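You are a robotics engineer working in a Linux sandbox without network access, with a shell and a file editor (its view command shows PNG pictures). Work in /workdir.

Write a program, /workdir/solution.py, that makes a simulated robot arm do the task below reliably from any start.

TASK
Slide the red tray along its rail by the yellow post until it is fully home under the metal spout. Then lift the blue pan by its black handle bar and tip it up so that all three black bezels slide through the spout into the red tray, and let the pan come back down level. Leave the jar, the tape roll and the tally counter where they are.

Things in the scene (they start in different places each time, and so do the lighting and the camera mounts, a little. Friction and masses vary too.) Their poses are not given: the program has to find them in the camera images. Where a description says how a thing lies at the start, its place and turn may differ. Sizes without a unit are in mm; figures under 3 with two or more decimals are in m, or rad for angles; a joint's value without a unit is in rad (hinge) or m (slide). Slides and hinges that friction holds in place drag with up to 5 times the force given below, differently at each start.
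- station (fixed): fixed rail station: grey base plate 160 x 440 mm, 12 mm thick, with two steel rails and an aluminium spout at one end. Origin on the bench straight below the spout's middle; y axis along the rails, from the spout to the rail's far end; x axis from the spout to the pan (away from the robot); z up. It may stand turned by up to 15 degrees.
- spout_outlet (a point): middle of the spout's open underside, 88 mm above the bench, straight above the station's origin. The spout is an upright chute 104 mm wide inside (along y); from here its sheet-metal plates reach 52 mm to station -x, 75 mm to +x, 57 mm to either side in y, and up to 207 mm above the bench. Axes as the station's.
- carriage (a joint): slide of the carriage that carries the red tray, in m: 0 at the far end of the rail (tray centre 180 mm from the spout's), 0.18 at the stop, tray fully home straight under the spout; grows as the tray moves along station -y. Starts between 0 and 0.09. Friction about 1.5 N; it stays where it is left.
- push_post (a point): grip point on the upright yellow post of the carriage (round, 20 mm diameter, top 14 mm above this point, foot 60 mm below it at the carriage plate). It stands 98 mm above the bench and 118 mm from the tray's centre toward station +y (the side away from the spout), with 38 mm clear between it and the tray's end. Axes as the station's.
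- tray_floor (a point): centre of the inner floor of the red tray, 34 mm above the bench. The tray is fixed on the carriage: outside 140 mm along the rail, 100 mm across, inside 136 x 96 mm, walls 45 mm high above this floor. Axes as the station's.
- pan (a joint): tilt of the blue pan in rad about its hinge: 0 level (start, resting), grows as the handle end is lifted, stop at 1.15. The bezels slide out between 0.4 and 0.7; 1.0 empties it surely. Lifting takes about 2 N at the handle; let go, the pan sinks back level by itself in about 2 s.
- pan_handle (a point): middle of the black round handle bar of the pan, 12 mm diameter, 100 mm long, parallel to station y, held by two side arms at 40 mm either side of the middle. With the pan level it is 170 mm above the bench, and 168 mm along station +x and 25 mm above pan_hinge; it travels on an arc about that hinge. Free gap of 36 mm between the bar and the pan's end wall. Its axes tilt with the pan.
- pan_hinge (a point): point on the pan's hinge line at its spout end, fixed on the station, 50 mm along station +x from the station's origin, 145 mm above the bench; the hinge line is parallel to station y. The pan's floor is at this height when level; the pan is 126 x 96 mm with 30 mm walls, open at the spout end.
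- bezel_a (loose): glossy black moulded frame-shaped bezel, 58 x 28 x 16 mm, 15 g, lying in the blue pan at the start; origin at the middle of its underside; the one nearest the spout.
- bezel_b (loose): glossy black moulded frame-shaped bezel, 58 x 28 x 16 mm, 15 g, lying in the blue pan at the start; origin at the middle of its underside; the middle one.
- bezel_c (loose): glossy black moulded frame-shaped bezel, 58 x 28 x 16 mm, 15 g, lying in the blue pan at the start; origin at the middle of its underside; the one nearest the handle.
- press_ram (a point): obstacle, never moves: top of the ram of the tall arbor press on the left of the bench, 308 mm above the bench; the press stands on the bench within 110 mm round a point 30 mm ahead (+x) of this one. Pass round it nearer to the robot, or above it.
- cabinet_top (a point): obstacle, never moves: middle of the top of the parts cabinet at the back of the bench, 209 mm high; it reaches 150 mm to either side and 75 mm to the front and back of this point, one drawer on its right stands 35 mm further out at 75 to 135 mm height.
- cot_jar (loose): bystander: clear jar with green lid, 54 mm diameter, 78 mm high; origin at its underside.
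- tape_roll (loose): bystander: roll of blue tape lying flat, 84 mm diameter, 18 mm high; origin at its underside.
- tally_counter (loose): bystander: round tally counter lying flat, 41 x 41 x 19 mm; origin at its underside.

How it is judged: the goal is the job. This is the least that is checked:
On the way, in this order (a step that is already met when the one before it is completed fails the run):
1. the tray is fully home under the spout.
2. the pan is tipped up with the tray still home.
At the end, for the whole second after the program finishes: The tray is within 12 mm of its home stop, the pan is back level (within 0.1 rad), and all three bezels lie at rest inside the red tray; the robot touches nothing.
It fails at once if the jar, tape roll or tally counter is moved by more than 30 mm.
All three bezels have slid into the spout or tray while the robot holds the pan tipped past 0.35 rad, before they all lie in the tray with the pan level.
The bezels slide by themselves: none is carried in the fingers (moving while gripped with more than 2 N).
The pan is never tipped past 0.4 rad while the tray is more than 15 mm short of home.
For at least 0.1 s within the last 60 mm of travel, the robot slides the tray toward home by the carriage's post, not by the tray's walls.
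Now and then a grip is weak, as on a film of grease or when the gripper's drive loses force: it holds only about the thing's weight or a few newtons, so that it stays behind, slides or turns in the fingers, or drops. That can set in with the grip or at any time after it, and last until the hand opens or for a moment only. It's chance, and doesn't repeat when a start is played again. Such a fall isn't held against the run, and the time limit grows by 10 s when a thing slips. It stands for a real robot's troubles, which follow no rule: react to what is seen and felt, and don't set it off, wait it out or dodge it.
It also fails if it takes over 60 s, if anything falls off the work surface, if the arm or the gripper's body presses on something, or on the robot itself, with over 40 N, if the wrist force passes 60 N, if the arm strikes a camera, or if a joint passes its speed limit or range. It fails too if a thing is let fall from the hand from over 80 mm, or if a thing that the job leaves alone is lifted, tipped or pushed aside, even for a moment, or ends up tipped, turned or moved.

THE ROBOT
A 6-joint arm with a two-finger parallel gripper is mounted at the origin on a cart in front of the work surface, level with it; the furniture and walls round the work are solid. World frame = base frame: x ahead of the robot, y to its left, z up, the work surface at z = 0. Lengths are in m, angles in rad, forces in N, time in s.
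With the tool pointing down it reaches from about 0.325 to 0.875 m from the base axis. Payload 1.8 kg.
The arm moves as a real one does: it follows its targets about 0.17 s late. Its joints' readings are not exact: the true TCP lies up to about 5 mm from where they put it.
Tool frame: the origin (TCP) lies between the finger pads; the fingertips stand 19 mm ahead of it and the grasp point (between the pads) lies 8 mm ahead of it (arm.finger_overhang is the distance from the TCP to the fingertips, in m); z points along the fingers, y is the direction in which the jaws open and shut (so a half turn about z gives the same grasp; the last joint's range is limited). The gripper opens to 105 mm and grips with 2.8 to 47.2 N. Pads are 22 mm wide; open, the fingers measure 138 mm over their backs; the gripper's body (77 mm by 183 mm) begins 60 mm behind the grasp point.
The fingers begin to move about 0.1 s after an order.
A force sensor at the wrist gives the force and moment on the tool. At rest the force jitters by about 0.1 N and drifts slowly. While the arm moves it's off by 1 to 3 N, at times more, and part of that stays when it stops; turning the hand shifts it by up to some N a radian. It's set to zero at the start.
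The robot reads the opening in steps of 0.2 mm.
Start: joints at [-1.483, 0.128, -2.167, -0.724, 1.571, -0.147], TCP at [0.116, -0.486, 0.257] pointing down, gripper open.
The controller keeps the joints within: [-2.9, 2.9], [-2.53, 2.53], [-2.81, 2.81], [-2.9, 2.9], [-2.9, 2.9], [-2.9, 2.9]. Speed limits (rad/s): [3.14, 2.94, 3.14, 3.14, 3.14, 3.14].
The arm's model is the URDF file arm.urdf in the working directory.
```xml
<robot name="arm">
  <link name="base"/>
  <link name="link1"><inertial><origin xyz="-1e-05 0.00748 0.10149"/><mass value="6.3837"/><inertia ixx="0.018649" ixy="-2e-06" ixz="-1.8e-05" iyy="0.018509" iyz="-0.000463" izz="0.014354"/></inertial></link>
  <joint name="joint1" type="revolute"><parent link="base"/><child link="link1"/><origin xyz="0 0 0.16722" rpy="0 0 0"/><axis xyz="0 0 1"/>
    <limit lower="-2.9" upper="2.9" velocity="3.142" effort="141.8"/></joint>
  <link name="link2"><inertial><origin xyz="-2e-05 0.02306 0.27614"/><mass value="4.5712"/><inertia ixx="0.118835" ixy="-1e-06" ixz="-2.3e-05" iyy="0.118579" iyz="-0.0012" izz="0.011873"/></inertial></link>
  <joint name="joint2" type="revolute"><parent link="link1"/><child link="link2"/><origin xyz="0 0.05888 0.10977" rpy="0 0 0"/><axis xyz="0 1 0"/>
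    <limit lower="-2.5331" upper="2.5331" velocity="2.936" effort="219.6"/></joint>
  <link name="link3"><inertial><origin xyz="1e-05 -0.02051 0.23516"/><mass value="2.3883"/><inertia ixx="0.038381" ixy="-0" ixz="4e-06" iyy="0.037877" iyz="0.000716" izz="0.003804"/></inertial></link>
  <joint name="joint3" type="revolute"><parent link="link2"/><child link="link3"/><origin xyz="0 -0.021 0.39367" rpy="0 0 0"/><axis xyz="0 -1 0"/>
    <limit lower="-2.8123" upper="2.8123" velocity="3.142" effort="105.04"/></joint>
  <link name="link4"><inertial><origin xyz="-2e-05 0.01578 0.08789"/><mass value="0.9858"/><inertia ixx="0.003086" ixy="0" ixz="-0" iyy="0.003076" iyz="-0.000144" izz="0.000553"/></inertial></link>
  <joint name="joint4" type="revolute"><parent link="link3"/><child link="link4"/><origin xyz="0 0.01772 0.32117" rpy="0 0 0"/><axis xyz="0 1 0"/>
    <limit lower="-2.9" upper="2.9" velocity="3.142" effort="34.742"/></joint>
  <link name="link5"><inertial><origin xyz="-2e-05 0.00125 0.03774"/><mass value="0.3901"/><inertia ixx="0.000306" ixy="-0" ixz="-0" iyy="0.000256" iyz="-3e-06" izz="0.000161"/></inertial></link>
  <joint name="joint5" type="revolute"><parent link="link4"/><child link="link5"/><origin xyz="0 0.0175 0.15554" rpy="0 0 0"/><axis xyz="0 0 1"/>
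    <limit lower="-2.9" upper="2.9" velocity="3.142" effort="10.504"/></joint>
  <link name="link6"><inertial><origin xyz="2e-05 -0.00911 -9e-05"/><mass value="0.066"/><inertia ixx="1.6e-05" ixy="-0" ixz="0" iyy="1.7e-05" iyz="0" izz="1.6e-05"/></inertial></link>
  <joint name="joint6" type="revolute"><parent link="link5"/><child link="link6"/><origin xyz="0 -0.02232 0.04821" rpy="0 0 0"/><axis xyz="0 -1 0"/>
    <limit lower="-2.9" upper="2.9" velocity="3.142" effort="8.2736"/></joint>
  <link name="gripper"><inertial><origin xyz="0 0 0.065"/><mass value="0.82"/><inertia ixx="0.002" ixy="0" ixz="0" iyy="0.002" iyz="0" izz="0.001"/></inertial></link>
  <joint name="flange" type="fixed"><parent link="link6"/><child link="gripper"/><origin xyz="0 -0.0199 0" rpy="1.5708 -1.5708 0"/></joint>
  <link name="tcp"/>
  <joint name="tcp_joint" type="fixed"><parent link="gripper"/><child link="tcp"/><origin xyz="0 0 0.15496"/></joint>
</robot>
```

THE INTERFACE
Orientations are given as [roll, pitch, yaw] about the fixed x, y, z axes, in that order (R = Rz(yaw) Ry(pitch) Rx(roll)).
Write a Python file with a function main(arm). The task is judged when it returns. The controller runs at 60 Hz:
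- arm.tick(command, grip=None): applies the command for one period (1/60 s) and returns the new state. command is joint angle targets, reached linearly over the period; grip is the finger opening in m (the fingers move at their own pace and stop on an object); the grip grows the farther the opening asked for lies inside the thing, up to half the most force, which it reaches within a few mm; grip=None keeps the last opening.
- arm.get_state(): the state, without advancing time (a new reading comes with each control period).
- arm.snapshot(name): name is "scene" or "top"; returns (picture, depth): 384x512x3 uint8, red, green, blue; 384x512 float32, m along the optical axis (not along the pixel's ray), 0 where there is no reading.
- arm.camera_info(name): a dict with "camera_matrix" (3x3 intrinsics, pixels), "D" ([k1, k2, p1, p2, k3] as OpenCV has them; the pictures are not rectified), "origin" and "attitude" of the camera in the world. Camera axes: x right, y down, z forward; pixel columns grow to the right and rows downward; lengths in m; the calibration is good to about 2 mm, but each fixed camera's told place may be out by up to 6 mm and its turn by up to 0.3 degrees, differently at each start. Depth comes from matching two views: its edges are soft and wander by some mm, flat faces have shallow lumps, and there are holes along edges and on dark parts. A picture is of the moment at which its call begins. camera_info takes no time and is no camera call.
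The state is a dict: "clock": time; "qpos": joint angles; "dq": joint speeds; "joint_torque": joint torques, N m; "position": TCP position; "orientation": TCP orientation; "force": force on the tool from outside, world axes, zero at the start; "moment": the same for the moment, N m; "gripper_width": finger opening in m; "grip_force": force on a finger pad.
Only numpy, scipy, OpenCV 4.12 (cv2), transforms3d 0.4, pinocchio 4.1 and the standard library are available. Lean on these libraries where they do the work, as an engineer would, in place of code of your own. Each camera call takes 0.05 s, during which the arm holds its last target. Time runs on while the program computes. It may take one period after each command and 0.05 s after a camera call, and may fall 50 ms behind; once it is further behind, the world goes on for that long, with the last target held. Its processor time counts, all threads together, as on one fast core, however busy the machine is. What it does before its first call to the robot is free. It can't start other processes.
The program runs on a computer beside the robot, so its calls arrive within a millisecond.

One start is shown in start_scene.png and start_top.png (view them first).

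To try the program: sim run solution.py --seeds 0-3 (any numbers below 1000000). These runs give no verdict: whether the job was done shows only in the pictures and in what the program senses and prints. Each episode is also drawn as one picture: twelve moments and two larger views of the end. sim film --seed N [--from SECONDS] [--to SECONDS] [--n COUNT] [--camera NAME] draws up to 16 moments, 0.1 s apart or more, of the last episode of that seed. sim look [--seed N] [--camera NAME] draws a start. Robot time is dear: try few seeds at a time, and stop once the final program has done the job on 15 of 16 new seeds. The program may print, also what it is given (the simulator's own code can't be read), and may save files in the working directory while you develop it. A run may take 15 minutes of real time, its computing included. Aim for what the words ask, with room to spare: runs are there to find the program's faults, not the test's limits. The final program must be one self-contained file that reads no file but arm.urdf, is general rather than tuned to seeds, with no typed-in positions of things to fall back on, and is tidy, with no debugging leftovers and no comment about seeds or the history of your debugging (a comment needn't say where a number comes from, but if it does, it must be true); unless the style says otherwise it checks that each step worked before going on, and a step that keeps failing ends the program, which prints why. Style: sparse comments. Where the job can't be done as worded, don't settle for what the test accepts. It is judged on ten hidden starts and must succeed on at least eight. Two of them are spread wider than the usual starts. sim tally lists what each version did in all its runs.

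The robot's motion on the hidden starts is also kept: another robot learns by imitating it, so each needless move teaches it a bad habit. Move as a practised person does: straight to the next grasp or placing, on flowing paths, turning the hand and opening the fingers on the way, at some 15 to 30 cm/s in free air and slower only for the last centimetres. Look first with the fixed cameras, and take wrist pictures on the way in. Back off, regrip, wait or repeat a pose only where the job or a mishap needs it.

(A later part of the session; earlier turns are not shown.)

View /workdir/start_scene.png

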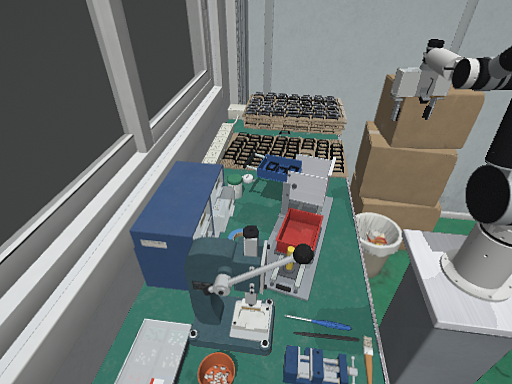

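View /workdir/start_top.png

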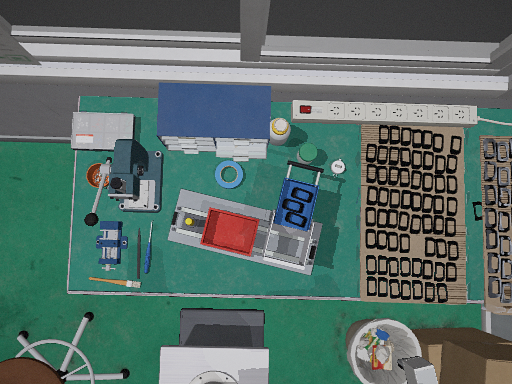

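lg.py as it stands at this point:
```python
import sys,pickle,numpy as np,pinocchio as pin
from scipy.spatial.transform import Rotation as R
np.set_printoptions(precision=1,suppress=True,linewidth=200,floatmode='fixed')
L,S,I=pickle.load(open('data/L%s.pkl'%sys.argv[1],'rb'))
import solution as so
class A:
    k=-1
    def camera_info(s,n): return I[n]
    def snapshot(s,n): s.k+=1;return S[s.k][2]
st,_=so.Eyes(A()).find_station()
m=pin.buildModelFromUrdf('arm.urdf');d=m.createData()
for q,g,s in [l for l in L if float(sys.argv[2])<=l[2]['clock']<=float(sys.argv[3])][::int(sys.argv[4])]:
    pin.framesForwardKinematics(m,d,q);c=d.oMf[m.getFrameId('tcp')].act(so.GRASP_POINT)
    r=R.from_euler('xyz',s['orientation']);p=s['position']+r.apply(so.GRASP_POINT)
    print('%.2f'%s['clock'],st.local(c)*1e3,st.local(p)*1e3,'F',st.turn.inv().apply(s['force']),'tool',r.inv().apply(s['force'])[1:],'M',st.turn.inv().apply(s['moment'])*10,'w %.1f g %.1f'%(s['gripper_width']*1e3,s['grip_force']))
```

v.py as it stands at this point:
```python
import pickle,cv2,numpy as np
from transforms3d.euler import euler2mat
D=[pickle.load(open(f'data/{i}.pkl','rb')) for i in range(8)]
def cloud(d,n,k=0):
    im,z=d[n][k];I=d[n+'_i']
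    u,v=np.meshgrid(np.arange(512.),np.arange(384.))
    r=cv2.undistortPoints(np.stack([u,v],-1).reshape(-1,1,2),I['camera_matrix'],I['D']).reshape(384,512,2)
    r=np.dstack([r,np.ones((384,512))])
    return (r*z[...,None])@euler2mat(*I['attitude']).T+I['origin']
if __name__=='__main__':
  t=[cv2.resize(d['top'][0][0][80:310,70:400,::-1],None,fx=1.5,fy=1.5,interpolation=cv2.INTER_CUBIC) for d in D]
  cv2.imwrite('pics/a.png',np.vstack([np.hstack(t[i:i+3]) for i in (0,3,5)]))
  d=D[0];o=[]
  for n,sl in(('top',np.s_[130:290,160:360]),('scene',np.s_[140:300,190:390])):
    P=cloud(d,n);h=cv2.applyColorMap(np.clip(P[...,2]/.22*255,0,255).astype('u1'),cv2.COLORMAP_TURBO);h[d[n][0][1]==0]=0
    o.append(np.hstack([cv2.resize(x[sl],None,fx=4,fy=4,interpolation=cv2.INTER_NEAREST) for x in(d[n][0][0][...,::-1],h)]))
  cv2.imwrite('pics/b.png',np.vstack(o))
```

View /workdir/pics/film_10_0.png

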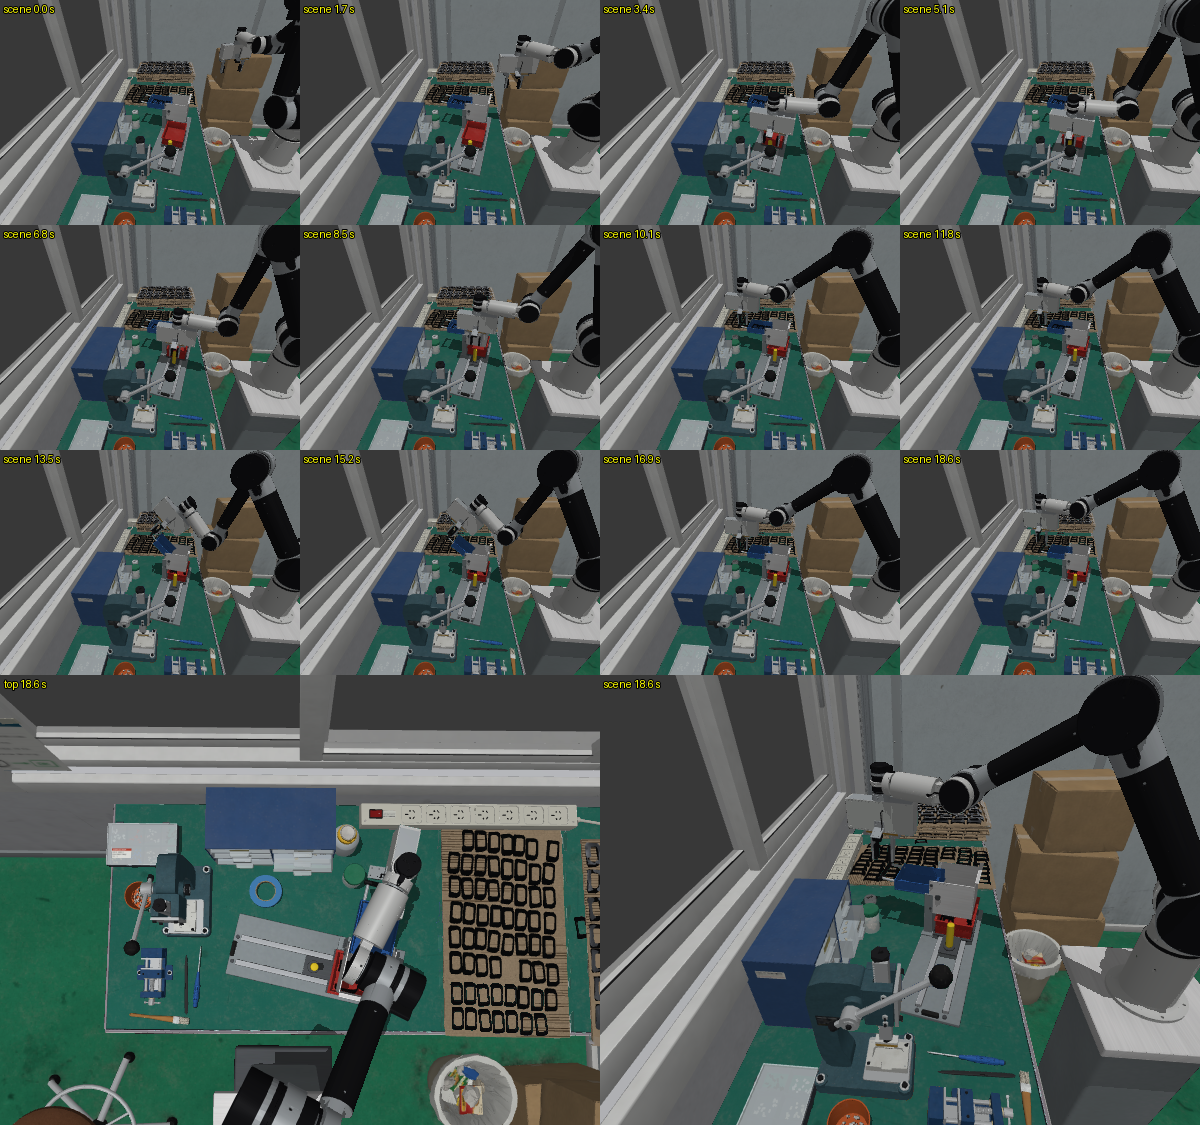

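```bash
cd /workdir; cat > pl.py <<'E'
import cv2,numpy as np
def plot(t,panels,fn,W=1700,H=200):
    o=[]
    for name,ys in panels:
        im=np.full((H,W,3),255,'u1');ys=np.array(ys);lo,hi=min(ys.min(),0),max(ys.max(),0)
        fy=lambda y:H-5-(y-lo)/(hi-lo+1e-9)*(H-10);fx=lambda x:(x-t[0])/(t[-1]-t[0])*(W-1)
        for s in range(int(t[0])+1,int(t[-1])+1): cv2.line(im,(int(fx(s)),0),(int(fx(s)),H),(225,)*3);cv2.putText(im,str(s),(int(fx(s)),H-4),0,.4,(0,0,0))
        cv2.line(im,(0,int(fy(0))),(W,int(fy(0))),(150,)*3);im[-1]=0
        for y,c in zip(ys,[(0,0,255),(0,150,0),(255,0,0),(0,0,0)]): cv2.polylines(im,[np.int32(np.c_[fx(t),fy(y)])],False,c,1,cv2.LINE_AA)
        cv2.putText(im,'%s [%.3g,%.3g]'%(name,lo,hi),(5,15),0,.5,(0,0,0));o.append(im)
    cv2.imwrite(fn,np.vstack(o))
E
cat > id.py <<'E'
import pickle;from pl import *
L,S,I=pickle.load(open('data/Lc2145.pkl','rb'))
t=np.array([l[2]['clock'] for l in L]);c=np.array([l[0] for l in L]);q=np.array([l[2]['qpos'] for l in L]);dq=np.array([l[2]['dq'] for l in L])
P=[]
for j in range(6):
    e=c[:,j]-q[:,j]
    cd=np.mean([np.interp(t-d,t,c[:,j]) for d in np.linspace(.08,.26,10)],0)
    P.append(('j%d err mrad (red), dq*20 (green)'%(j+1),[(cd-q[:,j])*1e3,dq[:,j]*20,np.gradient(cd,t)*20]))
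plot(t,P,'pics/a.png')
E
python id.py; python lg.py c2145 11.9 16.6 5; python lg.py 0638e 7 8 1
```

View /workdir/pics/a.png

```text
11.90 [216.0  -0.0 170.0] [216.6  -0.3 172.0] F [ 5.8  6.4 11.2] tool [ -6.0 -11.2] M [13.1 -5.4 -0.1] w 11.6 g 23.6
11.98 [216.0  -0.0 170.1] [216.6  -0.3 172.0] F [ 4.8  6.6 11.0] tool [ -5.0 -10.9] M [13.4 -3.4  0.0] w 11.6 g 23.6
12.07 [215.8   0.0 170.9] [216.6  -0.3 172.0] F [ 4.5  6.5 10.3] tool [ -4.7 -10.3] M [13.6 -2.7 -0.1] w 11.6 g 23.6
12.15 [215.4  -0.0 173.5] [216.6  -0.3 172.0] F [ 4.4  6.6 10.3] tool [ -4.5 -10.2] M [13.6 -2.6 -0.0] w 11.6 g 23.6
12.23 [214.5  -0.0 178.2] [216.7  -0.3 172.0] F [-3.8  5.1 10.7] tool [  3.7 -10.7] M [10.5 13.3 -0.0] w 11.6 g 23.6
12.32 [212.7  -0.0 184.9] [216.4  -0.2 172.3] F [11.0 -0.5  0.2] tool [-11.0   0.1] M [ -0.7 -12.8  -0.2] w 11.6 g 23.6
12.40 [210.9  -0.0 193.5] [215.7  -0.2 175.6] F [10.6  0.5  0.3] tool [-10.6   0.4] M [  1.3 -13.8  -0.1] w 11.6 g 23.6
12.48 [208.2  -0.0 203.0] [214.3  -0.2 182.2] F [9.7 1.2 1.7] tool [-9.8 -0.8] M [  1.4 -11.4  -0.1] w 11.6 g 23.6
12.57 [204.8  -0.0 212.4] [212.1  -0.2 190.6] F [7.8 2.5 1.4] tool [-7.9 -0.2] M [ 1.7 -7.2  0.1] w 11.6 g 23.6
12.65 [200.7  -0.0 221.5] [209.1  -0.3 199.6] F [7.0 1.0 1.7] tool [-7.2 -0.3] M [ 2.0 -4.2  0.3] w 11.6 g 23.6
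12.73 [196.1  -0.0 230.3] [205.6  -0.3 208.7] F [ 5.8 -0.0  1.9] tool [-6.1 -0.4] M [ 2.2 -2.1  0.4] w 11.6 g 23.6
12.82 [190.8  -0.0 238.8] [201.5  -0.3 217.7] F [4.9 0.1 1.2] tool [-5.1  0.4] M [ 2.3 -0.8  0.6] w 11.6 g 23.6
12.90 [185.1  -0.0 247.0] [196.8  -0.4 226.5] F [4.8 0.7 0.9] tool [-4.8  0.9] M [2.3 0.1 0.6] w 11.6 g 23.6
12.98 [178.9  -0.0 254.9] [191.6  -0.4 235.0] F [ 5.1 -0.1  2.4] tool [-5.7 -0.0] M [2.2 0.9 0.9] w 11.6 g 23.6
13.07 [172.3  -0.0 262.3] [185.8  -0.4 243.4] F [3.7 1.9 1.0] tool [-3.7  0.9] M [2.7 4.8 1.1] w 11.6 g 23.6
13.15 [165.1  -0.0 269.3] [178.9  -0.5 252.3] F [-0.9  0.7 -4.4] tool [3.1 3.3] M [ 2.6 16.7  1.2] w 11.6 g 23.6
13.23 [157.2  -0.0 275.6] [171.4  -0.6 260.7] F [-4.3  1.0 -7.2] tool [7.7 3.5] M [ 2.2 23.7  0.9] w 11.6 g 23.6
13.32 [148.8  -0.0 281.3] [164.1  -0.7 267.9] F [-3.4  0.1 -6.7] tool [6.8 3.2] M [ 2.0 23.6  0.7] w 11.6 g 23.6
13.40 [140.2  -0.0 286.5] [156.5  -0.8 274.4] F [-2.0  0.7 -6.1] tool [5.6 3.2] M [ 1.9 21.5  0.8] w 11.6 g 23.6
13.48 [132.1  -0.0 291.0] [148.5  -0.8 280.5] F [-2.7  1.0 -5.0] tool [5.4 1.6] M [ 1.9 19.5  0.8] w 11.6 g 23.6
13.57 [125.5  -0.0 294.1] [140.5  -0.9 285.9] F [-0.6  1.1 -3.7] tool [3.2 2.0] M [ 2.0 15.8  0.9] w 11.6 g 23.6
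13.65 [120.8  -0.0 296.3] [133.1  -0.9 290.3] F [ 0.8  0.5 -1.2] tool [0.4 1.3] M [ 2.2 10.5  1.2] w 11.6 g 23.6
13.73 [118.0  -0.0 297.6] [127.0  -1.0 293.6] F [2.1 1.0 1.9] tool [-2.8  0.6] M [2.3 5.8 1.2] w 11.6 g 23.6
13.82 [117.0  -0.0 298.1] [122.5  -1.0 295.8] F [ 2.8 -0.1  3.2] tool [-4.2  0.5] M [2.4 2.9 1.1] w 11.6 g 23.6
13.90 [116.9  -0.0 298.2] [119.7  -1.0 297.1] F [2.8 0.4 3.9] tool [-4.8  0.1] M [2.3 2.4 1.2] w 11.6 g 23.6
13.98 [116.9  -0.0 298.2] [118.3  -1.0 297.8] F [ 2.4 -0.8  3.5] tool [-4.3  0.1] M [ 0.5  4.2 -1.1] w 11.6 g 23.6
14.07 [116.9  -0.0 298.2] [117.5  -1.0 298.2] F [ 2.2 -1.5  1.4] tool [-2.3  1.1] M [-0.7  7.4 -2.9] w 11.6 g 23.6
14.15 [116.9  -0.0 298.2] [117.1  -1.0 298.4] F [ 1.7 -2.7  0.3] tool [-1.2  1.3] M [-2.0  9.0 -4.6] w 11.6 g 23.6
14.23 [116.9  -0.0 298.2] [117.0  -0.9 298.4] F [ 1.8 -4.0  0.4] tool [-1.3  1.4] M [-3.1  8.9 -6.2] w 11.6 g 23.6
14.37 [117.0  -0.0 298.1] [116.9  -0.9 298.4] F [ 2.1 -5.5  1.0] tool [-2.0  1.2] M [-4.7  7.8 -8.5] w 11.6 g 23.6
14.45 [118.1  -0.0 297.7] [116.9  -0.9 298.4] F [ 2.3 -6.1  1.5] tool [-2.5  1.2] M [-5.2  6.7 -9.3] w 11.6 g 23.6
14.53 [120.9  -0.0 296.3] [116.9  -0.9 298.5] F [ 2.5 -6.0  1.6] tool [-2.7  1.3] M [-5.3  6.7 -9.2] w 11.6 g 23.6
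14.62 [125.9  -0.0 294.6] [117.5  -0.9 297.9] F [12.6 -4.8 23.8] tool [-26.8  -2.4] M [ -4.1 -39.9  -7.0] w 11.6 g 23.6
14.70 [133.3  -0.0 292.4] [120.3  -1.2 296.6] F [12.8  7.1 23.9] tool [-26.9  -2.6] M [  7.5 -40.8  11.2] w 11.6 g 23.6
14.78 [142.2  -0.0 288.9] [125.9  -1.2 294.0] F [11.5 10.2 21.4] tool [-24.0  -3.2] M [ 10.7 -32.6  15.6] w 11.6 g 23.6
14.87 [151.3  -0.0 284.2] [133.3  -1.2 290.0] F [ 9.0  9.9 13.8] tool [-16.4  -1.5] M [ 11.9 -22.3  16.3] w 11.6 g 23.6
14.95 [159.8  -0.0 278.6] [141.6  -1.2 285.0] F [ 6.9 10.4 10.2] tool [-12.1  -1.6] M [ 12.9 -12.6  16.3] w 11.6 g 23.6
15.03 [167.7  -0.0 272.3] [149.9  -1.1 279.3] F [ 5.6 10.4  7.2] tool [-8.9 -1.0] M [13.6 -6.3 15.6] w 11.6 g 23.6
15.12 [175.0  -0.0 265.5] [158.0  -1.1 272.9] F [ 5.0 11.6  6.2] tool [-7.8 -1.2] M [14.4 -3.5 15.1] w 11.6 g 23.6
15.20 [181.8  -0.0 258.1] [165.7  -1.0 266.1] F [ 5.5 10.9  4.9] tool [-7.2 -0.3] M [15.2 -2.6 14.3] w 11.6 g 23.6
15.28 [188.1  -0.0 250.3] [173.0  -1.0 258.8] F [ 5.2 11.8  4.5] tool [-6.7 -0.6] M [16.1 -2.5 13.5] w 11.6 g 23.6
15.37 [194.0  -0.0 242.2] [179.8  -1.0 251.0] F [ 6.1 10.7  4.2] tool [-7.3 -0.3] M [17.1 -2.6 12.7] w 11.6 g 23.6
15.45 [199.4  -0.0 233.8] [186.1  -0.9 243.0] F [ 6.1 12.6  5.0] tool [-7.6 -1.4] M [17.9 -2.8 11.9] w 11.6 g 23.7
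15.53 [204.2  -0.0 225.0] [191.8  -0.9 234.8] F [ 3.7 11.2  2.1] tool [-4.1 -0.2] M [18.8  0.8 10.9] w 11.6 g 23.7
15.62 [208.5  -0.0 215.9] [196.4  -0.9 227.6] F [ 1.1 12.2 -0.1] tool [-0.9  0.6] M [19.8 10.3  9.8] w 11.6 g 23.6
15.70 [212.0  -0.0 206.6] [200.5  -0.9 220.0] F [-1.7 12.1 -1.3] tool [2.1 0.8] M [20.4 11.7  8.4] w 11.6 g 23.6
15.78 [214.8  -0.0 197.4] [204.7  -0.8 211.3] F [-0.3 13.1 -1.3] tool [0.6 1.3] M [21.1  9.3  7.0] w 11.6 g 23.6
15.87 [216.9  -0.0 189.4] [208.4  -0.8 202.1] F [ 0.8 13.3 -1.5] tool [-0.4  1.8] M [21.4  6.8  5.8] w 11.6 g 23.6
15.95 [218.2  -0.0 183.5] [211.4  -0.8 193.5] F [ 1.1 12.5 -0.9] tool [-0.9  1.2] M [21.2  4.7  4.5] w 11.6 g 23.6
16.03 [218.9  -0.0 179.5] [213.6  -0.8 186.0] F [ 2.7 11.7 -0.3] tool [-2.6  0.7] M [20.9  2.7  3.4] w 11.6 g 23.6
16.12 [219.4  -0.0 176.8] [215.0  -0.8 180.2] F [ 3.1 11.7 -0.2] tool [-3.1  0.5] M [20.6  1.3  2.6] w 11.6 g 23.6
16.20 [219.8  -0.0 174.7] [215.9  -0.7 176.2] F [ 3.1 11.0 -1.2] tool [-3.0  1.5] M [20.7 -0.0  2.0] w 11.6 g 23.6
16.28 [219.9  -0.0 173.9] [216.4  -0.7 173.4] F [ 3.1 11.2 -0.9] tool [-3.0  1.1] M [20.8 -0.2  1.6] w 11.6 g 23.6
16.37 [219.9  -0.0 173.8] [216.8  -0.9 172.1] F [-18.6  14.9  20.2] tool [ 18.4 -20.2] M [29.4 39.8  1.1] w 11.6 g 23.6
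16.45 [219.9  -0.0 173.8] [216.8  -1.3 172.1] F [0.6 2.7 0.9] tool [-0.6 -0.9] M [4.1 2.1 0.2] w 12.2 g 0.7
16.58 [219.9  -0.0 173.8] [217.6  -3.1 172.1] F [ 3.3 -0.9 -0.3] tool [-3.3  0.3] M [-0.6 -1.1  0.0] w 28.9 g 0.0
7.00 [ -4.3 111.9 112.1] [ -4.7 111.2  99.7] F [-1.3 -1.1 -0.3] tool [1.3 0.3] M [-0.2  0.1 -0.2] w 33.5 g 0.0
7.02 [ -3.9 112.3 114.3] [ -5.0 111.3 100.3] F [-1.2 -1.2 -0.5] tool [1.2 0.5] M [-0.2  0.1 -0.2] w 33.1 g 0.0
7.03 [ -3.5 112.6 116.7] [ -5.3 111.3 101.0] F [-1.0 -0.8 -0.4] tool [1.0 0.5] M [ 0.0  0.1 -0.3] w 32.7 g 0.0
7.05 [ -3.1 113.0 119.2] [ -5.7 111.4 101.8] F [-0.7 -0.9 -0.9] tool [0.7 0.9] M [-0.2 -0.0 -0.2] w 32.5 g 0.0
7.07 [ -2.5 113.4 121.9] [ -6.0 111.5 102.7] F [ 5.6 -2.1 -7.5] tool [-5.6  7.5] M [ -1.8 -11.6  -0.6] w 32.3 g 3.6
7.08 [ -1.9 113.8 124.7] [ -6.3 111.5 103.7] F [ 19.1  -2.1 -19.6] tool [-19.2  19.5] M [ -3.2 -34.5  -1.4] w 32.3 g 10.0
```

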